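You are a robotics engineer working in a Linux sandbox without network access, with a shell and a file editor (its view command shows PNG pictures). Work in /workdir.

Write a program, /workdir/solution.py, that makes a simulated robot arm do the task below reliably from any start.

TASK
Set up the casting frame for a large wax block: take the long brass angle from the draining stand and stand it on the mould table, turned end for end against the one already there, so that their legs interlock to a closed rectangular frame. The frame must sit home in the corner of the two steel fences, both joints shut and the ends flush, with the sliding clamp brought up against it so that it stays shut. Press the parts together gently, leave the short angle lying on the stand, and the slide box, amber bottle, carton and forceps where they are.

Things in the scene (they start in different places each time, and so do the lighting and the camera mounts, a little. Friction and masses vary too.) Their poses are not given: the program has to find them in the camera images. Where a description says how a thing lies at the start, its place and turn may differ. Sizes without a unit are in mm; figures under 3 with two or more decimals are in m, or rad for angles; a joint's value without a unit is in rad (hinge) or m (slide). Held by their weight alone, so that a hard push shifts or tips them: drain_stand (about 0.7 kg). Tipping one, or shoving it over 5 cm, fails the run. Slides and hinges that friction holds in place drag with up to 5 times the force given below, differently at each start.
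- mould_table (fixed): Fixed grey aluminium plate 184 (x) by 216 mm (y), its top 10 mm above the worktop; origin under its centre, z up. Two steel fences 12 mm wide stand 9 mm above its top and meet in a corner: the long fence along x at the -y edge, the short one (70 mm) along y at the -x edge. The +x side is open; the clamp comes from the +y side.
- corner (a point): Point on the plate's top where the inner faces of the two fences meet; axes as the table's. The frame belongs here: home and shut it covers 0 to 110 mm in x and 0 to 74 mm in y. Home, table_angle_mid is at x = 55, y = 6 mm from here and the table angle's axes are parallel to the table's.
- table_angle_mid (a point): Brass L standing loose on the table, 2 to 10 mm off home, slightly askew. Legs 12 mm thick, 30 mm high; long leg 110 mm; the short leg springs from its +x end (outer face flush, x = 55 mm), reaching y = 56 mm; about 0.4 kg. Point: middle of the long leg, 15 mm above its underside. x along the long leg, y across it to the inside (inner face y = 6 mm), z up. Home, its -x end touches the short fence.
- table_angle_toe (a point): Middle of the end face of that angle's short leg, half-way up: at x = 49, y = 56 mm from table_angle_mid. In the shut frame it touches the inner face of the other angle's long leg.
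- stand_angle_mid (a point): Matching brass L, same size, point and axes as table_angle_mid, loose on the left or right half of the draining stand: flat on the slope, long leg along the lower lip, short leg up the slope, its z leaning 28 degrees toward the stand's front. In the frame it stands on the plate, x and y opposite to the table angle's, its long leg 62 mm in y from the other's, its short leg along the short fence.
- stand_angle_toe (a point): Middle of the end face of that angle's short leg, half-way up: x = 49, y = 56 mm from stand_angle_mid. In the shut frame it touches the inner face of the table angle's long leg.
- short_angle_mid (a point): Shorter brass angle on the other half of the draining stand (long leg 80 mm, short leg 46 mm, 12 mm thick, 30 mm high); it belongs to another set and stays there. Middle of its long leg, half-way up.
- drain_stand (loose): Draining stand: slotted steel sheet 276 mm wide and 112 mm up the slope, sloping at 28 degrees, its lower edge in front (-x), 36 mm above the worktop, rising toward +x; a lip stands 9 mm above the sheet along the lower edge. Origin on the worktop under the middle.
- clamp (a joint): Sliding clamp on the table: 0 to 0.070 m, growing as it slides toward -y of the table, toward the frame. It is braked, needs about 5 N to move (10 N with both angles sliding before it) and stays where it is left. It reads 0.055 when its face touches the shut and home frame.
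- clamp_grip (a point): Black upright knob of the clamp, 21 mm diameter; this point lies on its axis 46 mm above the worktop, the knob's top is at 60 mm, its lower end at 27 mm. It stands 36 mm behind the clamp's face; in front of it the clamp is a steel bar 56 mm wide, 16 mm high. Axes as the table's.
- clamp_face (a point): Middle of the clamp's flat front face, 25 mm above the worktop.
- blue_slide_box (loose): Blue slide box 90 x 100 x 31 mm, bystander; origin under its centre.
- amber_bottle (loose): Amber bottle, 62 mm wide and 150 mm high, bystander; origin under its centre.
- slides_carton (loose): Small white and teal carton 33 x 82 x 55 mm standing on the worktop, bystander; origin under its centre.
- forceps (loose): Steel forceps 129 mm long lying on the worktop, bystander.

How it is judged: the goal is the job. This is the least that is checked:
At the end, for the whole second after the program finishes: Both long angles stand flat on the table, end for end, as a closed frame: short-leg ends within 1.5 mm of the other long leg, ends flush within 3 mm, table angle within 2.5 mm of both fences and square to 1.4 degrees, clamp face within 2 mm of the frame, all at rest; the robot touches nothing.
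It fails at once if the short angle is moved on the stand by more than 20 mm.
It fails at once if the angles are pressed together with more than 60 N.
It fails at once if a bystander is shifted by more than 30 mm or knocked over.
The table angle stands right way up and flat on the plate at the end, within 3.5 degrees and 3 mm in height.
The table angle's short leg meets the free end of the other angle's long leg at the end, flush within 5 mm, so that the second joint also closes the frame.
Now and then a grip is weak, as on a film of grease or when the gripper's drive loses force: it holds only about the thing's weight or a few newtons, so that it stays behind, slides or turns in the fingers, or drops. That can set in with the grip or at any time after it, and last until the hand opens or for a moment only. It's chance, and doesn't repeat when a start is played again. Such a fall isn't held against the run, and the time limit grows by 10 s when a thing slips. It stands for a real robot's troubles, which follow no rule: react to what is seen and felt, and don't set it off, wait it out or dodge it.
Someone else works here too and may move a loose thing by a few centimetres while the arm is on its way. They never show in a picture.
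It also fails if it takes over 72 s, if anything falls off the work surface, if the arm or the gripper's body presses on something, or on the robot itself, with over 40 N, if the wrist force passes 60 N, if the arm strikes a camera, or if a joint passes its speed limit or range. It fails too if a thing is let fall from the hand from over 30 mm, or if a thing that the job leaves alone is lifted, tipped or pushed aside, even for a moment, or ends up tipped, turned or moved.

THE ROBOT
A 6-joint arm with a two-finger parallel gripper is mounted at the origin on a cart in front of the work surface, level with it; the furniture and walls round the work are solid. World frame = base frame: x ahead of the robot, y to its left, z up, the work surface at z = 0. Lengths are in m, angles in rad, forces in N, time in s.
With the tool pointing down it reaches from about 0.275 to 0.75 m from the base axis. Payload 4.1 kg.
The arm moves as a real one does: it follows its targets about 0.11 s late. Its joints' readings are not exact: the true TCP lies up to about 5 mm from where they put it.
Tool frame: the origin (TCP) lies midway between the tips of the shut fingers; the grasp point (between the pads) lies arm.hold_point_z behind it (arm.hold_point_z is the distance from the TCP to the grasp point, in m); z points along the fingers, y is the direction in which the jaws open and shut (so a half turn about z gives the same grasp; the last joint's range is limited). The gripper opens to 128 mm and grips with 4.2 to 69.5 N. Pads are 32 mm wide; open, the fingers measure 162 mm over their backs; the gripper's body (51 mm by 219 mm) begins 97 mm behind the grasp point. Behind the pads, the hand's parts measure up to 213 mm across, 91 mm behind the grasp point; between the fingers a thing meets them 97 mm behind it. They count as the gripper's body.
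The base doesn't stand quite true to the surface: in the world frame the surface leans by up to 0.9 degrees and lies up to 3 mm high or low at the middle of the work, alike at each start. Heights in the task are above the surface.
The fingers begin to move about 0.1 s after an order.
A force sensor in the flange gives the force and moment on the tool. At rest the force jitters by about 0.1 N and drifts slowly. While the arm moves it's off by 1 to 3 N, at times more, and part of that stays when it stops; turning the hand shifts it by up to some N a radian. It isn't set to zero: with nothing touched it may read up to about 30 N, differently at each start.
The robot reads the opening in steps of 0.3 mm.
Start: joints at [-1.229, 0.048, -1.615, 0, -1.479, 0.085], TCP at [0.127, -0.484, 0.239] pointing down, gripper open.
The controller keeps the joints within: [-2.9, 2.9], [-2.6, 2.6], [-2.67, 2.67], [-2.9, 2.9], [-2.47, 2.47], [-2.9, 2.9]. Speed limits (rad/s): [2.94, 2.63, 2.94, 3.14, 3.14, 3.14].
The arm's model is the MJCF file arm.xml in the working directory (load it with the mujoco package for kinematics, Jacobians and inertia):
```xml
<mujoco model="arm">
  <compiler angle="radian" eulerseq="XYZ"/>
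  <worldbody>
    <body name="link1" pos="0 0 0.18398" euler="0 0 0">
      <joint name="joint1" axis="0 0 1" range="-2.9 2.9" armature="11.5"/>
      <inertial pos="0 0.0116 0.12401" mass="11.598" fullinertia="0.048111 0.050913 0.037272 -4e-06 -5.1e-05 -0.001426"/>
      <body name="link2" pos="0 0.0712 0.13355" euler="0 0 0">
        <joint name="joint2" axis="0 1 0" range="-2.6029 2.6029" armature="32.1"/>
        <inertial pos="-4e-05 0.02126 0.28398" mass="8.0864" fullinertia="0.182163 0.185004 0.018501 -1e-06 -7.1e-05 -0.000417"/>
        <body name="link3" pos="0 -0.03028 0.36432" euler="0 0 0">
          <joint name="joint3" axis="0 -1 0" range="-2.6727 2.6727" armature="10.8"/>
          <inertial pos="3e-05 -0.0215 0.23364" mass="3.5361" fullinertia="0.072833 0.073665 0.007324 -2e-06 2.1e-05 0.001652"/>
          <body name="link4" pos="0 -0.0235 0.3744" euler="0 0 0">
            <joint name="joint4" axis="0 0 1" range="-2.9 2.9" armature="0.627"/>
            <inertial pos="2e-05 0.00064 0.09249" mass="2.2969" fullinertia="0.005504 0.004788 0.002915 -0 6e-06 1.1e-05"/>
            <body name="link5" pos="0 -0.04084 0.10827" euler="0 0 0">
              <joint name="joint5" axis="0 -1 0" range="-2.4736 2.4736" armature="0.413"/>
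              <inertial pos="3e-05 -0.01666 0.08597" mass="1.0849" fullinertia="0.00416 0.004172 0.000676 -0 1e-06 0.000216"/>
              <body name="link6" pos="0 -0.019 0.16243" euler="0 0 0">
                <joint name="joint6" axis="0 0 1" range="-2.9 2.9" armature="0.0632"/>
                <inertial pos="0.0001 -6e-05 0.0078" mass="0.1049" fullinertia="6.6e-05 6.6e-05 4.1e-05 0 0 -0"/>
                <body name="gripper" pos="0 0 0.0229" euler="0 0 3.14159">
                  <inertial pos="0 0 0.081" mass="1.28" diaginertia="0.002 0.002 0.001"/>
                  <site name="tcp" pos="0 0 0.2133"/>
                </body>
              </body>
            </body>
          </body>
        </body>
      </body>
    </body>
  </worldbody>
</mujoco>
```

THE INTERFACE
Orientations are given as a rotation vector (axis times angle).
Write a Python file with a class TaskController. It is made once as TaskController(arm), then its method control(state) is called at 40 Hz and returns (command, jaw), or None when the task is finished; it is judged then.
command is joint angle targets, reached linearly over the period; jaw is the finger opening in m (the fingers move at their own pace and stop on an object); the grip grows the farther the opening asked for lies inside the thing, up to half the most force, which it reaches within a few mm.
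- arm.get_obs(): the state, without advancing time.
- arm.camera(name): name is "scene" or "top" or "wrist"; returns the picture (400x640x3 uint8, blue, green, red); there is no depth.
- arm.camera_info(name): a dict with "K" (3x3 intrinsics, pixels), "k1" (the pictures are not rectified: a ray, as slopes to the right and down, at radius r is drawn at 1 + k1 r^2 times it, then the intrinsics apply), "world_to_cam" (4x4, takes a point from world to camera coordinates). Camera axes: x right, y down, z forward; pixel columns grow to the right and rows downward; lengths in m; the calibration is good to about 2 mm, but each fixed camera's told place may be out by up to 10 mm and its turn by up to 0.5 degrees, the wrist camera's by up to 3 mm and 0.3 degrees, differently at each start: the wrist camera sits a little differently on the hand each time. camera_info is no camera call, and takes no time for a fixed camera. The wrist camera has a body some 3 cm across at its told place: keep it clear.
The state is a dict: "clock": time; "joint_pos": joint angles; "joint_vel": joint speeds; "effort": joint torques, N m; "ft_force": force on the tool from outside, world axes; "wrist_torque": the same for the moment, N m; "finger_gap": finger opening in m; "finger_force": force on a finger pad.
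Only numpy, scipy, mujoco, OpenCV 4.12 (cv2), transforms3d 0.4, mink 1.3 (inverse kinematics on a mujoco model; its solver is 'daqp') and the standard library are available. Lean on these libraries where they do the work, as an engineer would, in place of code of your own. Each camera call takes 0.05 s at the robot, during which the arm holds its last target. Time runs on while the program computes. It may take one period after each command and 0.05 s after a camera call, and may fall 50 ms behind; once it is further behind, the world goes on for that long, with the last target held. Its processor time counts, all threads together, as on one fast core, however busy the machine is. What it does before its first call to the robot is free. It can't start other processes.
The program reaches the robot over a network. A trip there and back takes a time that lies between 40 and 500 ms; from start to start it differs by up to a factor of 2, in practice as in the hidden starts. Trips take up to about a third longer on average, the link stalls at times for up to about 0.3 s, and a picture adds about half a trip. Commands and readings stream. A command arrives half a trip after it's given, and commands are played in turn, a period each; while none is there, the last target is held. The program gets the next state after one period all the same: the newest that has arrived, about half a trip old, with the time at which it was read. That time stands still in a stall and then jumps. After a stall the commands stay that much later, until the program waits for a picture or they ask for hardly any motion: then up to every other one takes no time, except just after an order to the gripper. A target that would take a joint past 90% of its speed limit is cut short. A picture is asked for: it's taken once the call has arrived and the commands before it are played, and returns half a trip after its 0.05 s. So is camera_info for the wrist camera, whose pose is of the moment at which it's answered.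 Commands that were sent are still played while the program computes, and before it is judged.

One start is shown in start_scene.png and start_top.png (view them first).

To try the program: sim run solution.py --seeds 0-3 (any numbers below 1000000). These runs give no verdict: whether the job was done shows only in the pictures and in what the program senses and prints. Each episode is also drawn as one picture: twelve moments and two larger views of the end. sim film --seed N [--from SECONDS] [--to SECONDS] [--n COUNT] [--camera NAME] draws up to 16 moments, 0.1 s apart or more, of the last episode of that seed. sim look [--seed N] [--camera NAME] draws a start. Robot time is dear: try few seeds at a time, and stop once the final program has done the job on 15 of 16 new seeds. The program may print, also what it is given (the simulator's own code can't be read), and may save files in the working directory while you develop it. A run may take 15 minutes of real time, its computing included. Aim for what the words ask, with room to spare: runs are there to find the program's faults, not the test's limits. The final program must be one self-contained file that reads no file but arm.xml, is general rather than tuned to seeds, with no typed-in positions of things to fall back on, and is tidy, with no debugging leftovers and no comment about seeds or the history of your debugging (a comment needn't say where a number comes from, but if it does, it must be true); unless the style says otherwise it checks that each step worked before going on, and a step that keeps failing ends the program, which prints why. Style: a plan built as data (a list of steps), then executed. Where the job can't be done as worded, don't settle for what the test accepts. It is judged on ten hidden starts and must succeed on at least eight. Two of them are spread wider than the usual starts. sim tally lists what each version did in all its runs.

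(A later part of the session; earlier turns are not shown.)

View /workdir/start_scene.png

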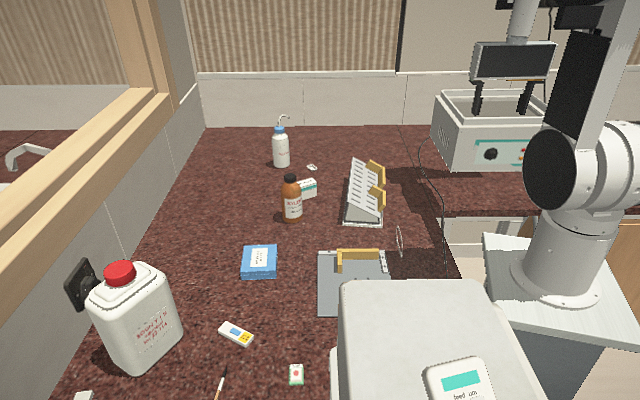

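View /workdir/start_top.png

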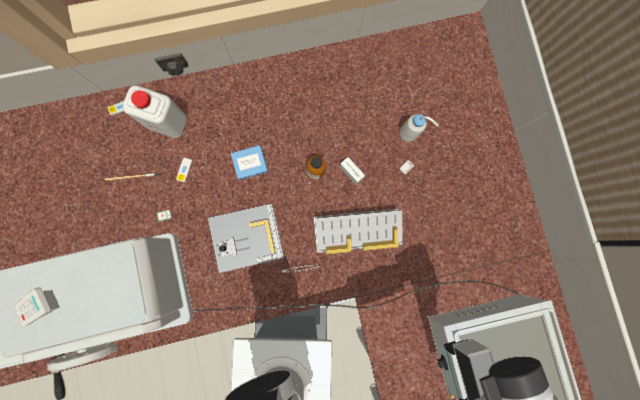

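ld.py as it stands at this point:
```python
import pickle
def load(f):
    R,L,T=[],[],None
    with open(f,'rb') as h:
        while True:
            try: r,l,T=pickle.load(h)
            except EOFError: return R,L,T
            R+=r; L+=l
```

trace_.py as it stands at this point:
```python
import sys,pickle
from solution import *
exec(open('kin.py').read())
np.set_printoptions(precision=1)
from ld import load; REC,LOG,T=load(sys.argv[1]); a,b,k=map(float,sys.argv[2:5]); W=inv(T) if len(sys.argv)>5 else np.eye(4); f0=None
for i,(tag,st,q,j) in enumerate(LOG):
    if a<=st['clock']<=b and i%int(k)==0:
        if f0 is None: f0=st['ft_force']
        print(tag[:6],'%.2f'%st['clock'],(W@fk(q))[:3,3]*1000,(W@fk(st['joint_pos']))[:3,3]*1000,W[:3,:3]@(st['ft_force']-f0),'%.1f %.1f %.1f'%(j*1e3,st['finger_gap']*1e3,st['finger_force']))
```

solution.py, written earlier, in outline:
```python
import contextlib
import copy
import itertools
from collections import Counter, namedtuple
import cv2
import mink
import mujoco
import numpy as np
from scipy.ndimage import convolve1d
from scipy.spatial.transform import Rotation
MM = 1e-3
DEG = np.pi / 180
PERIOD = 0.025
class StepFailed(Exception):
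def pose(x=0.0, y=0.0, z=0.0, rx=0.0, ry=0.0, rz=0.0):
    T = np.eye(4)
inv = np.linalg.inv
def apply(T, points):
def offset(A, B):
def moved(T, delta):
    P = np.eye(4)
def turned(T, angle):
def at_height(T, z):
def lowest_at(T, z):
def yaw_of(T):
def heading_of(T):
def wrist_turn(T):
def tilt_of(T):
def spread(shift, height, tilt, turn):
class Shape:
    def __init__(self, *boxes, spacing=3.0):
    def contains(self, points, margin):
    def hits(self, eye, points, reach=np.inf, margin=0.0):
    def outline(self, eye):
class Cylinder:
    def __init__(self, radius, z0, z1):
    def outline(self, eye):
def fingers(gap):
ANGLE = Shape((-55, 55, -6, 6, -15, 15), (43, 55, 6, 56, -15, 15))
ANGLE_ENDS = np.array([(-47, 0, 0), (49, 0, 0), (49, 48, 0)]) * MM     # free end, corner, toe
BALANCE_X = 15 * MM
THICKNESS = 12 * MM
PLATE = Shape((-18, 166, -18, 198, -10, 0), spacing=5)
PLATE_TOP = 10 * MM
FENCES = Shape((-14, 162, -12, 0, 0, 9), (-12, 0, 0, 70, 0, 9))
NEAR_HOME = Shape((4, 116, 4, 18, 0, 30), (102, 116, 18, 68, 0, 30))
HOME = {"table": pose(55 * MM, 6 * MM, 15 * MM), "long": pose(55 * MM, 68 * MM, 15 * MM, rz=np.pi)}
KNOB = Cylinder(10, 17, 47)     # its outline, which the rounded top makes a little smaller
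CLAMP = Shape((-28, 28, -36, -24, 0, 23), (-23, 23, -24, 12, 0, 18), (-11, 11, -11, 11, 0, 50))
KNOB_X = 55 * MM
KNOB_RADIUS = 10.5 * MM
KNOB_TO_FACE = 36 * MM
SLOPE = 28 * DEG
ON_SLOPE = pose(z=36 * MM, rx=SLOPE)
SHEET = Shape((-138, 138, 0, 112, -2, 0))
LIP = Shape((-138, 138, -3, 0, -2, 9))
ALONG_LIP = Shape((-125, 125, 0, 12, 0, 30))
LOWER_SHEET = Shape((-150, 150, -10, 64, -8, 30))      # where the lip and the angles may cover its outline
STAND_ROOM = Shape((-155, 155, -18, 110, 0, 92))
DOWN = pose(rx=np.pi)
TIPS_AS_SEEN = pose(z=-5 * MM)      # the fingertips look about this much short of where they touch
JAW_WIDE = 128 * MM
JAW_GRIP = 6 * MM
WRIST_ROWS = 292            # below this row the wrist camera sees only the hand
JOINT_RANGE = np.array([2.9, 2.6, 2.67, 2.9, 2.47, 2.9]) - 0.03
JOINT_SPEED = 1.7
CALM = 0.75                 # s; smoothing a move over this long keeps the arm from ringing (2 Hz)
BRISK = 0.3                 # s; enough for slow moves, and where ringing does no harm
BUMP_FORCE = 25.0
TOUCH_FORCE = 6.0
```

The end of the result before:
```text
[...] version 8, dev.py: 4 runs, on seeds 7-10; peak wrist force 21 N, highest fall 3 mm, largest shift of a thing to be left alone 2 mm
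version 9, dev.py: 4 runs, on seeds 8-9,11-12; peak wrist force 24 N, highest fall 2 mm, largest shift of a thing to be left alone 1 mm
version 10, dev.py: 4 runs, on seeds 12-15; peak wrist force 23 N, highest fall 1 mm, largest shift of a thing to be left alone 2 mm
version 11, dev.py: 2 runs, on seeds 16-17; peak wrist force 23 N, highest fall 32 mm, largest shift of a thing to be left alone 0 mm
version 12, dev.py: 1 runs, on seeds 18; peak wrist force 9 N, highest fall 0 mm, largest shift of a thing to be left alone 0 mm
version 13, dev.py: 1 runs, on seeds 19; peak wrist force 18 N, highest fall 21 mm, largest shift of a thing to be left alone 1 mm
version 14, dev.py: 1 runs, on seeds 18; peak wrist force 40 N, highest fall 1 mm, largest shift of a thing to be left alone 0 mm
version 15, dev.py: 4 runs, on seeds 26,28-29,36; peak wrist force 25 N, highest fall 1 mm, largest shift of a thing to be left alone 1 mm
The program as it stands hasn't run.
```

```bash
cd /workdir && python - <<'E'
from solution import *
from ld import load
np.set_printoptions(precision=2,suppress=True,linewidth=160)
R,L,T=load('d/r_63205960020.pkl')
def show(T): return np.r_[T[:3,3]*1000,Rotation.from_matrix(T[:3,:3]).as_euler('xyz',degrees=True)].round(2)
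for i,r in enumerate(R):
    print(i,r['tag'],'%.1f'%r['st']['clock'])
    for f in r['fits'][:6]: print('    ',f[0],show(f[1]),'%.2f'%f[2])
E
python trace_.py d/r_63205960020.pkl 29 33 4 t
```

```text
0 survey 0.0
     plate [551.51 162.44  10.    -0.     0.   -14.45] 1.00
1 calibrate_camera 3.9
     fingers [-0.68 -0.37 -5.34 -0.   -0.    0.08] 0.71
     plate [549.53 152.95  10.57  -0.32  -0.07 -14.94] 1.00
     knob [ 54.85 160.17  -0.     0.     0.     0.  ] 1.00
     angle [65.22 10.11 14.98 -0.07 -0.01  0.45] 0.99
2 calibrate_camera 5.6
     plate [549.64 153.11  10.4   -0.29  -0.05 -15.01] 0.96
     angle [64.78 10.22 15.01 -0.01  0.06  0.37] 1.00
3 find_long_angle 12.3
     sheet [ 505.67 -235.19   38.29   27.98    0.06  -78.53] 0.83
     angle [-64.91   6.1   14.98  -0.     0.02  -0.24] 0.66
     angle [67.36  5.67 14.99 -0.   -0.   -0.16] 0.46
     angle [90.62  5.62 15.05  0.   -0.04 -0.19] 1.00
     angle [90.61  5.62 15.05  0.01 -0.04 -0.22] 1.00
4 pick_long_angle 14.5
     angle [ 529.21 -353.56   54.07   27.98    0.12  -78.78] 0.38
5 find_long_angle 18.5
     sheet [ 509.96 -260.57   39.32   28.02    0.04  -78.66] 1.00
     angle [66.66  5.88 14.85 -0.07 -0.   -0.03] 0.95
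     angle [-57.72   6.28  14.97  -0.05  -0.     0.15] 0.50
6 pick_long_angle 22.1
     angle [ 522.23 -323.22   55.1    27.95    0.1   -78.49] 0.93
7 carry_long_angle 30.6
     plate [551.63 151.92  10.32  -0.19  -0.16 -15.04] 0.99
     angle [-15.17  -0.41   0.49 179.96  -0.06   0.06] 0.76
     angle [39.75 27.34 14.96 -0.02  0.    6.07] 0.54
     angle [67.05 30.26 14.98 -0.02  0.    5.88] 0.97
     angle [67.1  30.31 14.98 -0.02  0.    6.3 ] 1.00
8 find_long_angle 35.8
     angle [65.4  29.14 14.97 -0.06  0.    5.97] 0.91
     angle [627.   216.96  30.52  90.29  15.32 161.33] 0.91
     angle [603.49 225.05  27.84  90.27  17.88 -18.64] 0.76
     angle [626.99 216.96  30.51  90.29  15.31 161.32] 0.91
     angle [602.97 224.98  30.37  86.96   0.86 -19.17] 0.73
     angle [610.05 223.11  45.09  41.6   17.71 -19.49] 0.57
carry_ 29.07 [14.5  2.6 60.4] [  2.  -21.7  60.2] [0. 0. 0.] 6.0 11.8 34.7
carry_ 29.18 [20.2 13.8 60.4] [ 8.2 -9.5 60.2] [-1.  -0.5 -1.7] 6.0 11.8 34.7
carry_ 29.27 [25.9 25.  60.5] [13.4  0.4 60.1] [-1.2  0.9  1.1] 6.0 11.8 34.7
carry_ 29.38 [31.6 36.2 60.5] [19.  11.8 60.1] [ 1.4  0.5 -0.3] 6.0 11.8 34.7
carry_ 29.48 [37.1 46.9 60.5] [24.8 23.1 60.2] [-0.3  4.3 -3.8] 6.0 11.8 34.7
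carry_ 29.58 [41.9 56.3 60.5] [30.6 34.4 60.2] [-0.8  3.5 -0.6] 6.0 11.8 34.7
carry_ 29.68 [45.9 64.  60.5] [36.2 45.3 60.1] [-1.   3.5  1.1] 6.0 11.8 34.7
carry_ 29.78 [48.7 69.6 60.6] [41.2 55.1 59.9] [-1.8  3.5 -0.4] 6.0 11.8 34.7
carry_ 29.88 [50.5 73.2 60.6] [45.1 62.7 59.7] [-1.3  2.9  0.1] 6.0 11.8 34.7
carry_ 29.98 [51.4 74.9 60.6] [48.5 69.4 59.5] [ 0.9  3.5 -0.3] 6.0 11.8 34.7
carry_ 30.07 [51.7 75.5 60.6] [50.2 72.8 59.4] [-0.   2.8  0.5] 6.0 11.8 34.7
carry_ 30.18 [51.7 75.5 60.6] [51.5 75.3 59.5] [-0.1  3.3 -0.7] 6.0 11.8 34.7
carry_ 30.28 [51.7 75.5 60.6] [51.6 75.6 59.7] [-0.3  3.2 -0.5] 6.0 11.8 34.7
carry_ 30.38 [51.7 75.5 60.6] [51.6 75.6 60.1] [-1.1  3.2 -0.4] 6.0 11.8 34.7
place_ 30.83 [51.5 75.4 60.5] [51.7 75.7 60.8] [-0.1  3.2 -0.6] 6.0 11.8 34.7
place_ 30.94 [50.8 75.2 60.1] [51.7 75.7 60.8] [ 0.   3.2 -0.9] 6.0 11.8 34.7
place_ 31.04 [49.7 74.7 58.9] [51.4 75.4 60.5] [-0.4  3.  -0.5] 6.0 11.8 34.7
place_ 31.14 [48.2 74.1 56.6] [50.6 74.8 59.8] [-0.6  2.9  0.6] 6.0 11.8 34.7
place_ 31.24 [46.7 73.5 52.7] [49.7 74.3 58.7] [0.1 3.3 0.2] 6.0 11.8 34.7
place_ 31.34 [45.4 73.  47.6] [48.4 73.8 56.7] [-0.1  2.6  0.2] 6.0 11.8 34.7
place_ 31.44 [44.4 72.6 42. ] [46.9 73.4 53.1] [-0.5  2.6 -0.2] 6.0 11.8 34.7
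place_ 31.54 [43.9 72.4 36.6] [45.5 72.9 48.4] [0.1 3.4 0.1] 6.0 11.8 34.7
place_ 31.64 [43.8 72.4 32.1] [44.7 72.7 43.4] [-5.1  6.5 22.3] 6.0 11.8 34.8
place_ 31.74 [44.4 72.6 38.7] [44.8 73.7 40.6] [-9.1  5.  36.4] 6.0 12.5 36.0
place_ 31.84 [44.7 72.8 43.1] [45.4 74.6 38.2] [-12.2   8.   44.5] 26.0 13.3 38.0
place_ 31.93 [44.7 72.8 43.1] [45.4 74.4 38.5] [-0.   4.1 19.8] 26.0 13.3 35.1
place_ 31.93 [44.7 72.8 43.1] [45.4 74.4 38.5] [-0.   4.1 19.8] 26.0 13.3 35.1
place_ 32.14 [44.7 72.8 43.6] [44.7 73.5 43.1] [-0.3  3.5  3.8] 26.0 24.3 0.0
place_ 32.24 [44.7 72.8 46.8] [44.6 73.  43.1] [-0.7  3.6  3.4] 26.0 25.9 0.0
place_ 32.34 [44.7 72.8 54.3] [44.7 72.7 43.1] [-0.3  3.9  4. ] 26.0 25.9 0.0
place_ 32.42 [44.7 72.8 66. ] [44.6 72.5 43.1] [-1.   4.   3.4] 26.0 26.1 0.0
place_ 32.54 [44.7 72.8 78.4] [43.8 72.1 44.1] [-0.8  4.   2.2] 26.0 26.1 0.0
place_ 32.64 [44.7 72.8 87.5] [43.4 71.7 49.3] [-0.3  3.9  1.6] 26.0 26.1 0.0
place_ 32.74 [44.7 72.8 92. ] [43.8 72.  60.3] [-0.5  3.7  2.9] 26.0 26.1 0.0
place_ 32.83 [44.7 72.8 93.1] [44.9 72.8 73.8] [-0.3  4.   3.8] 26.0 26.1 0.0
find_l 32.94 [44.7 72.8 93.8] [46.4 73.8 87.7] [-0.6  3.7  3.9] 128.0 26.1 0.0
```

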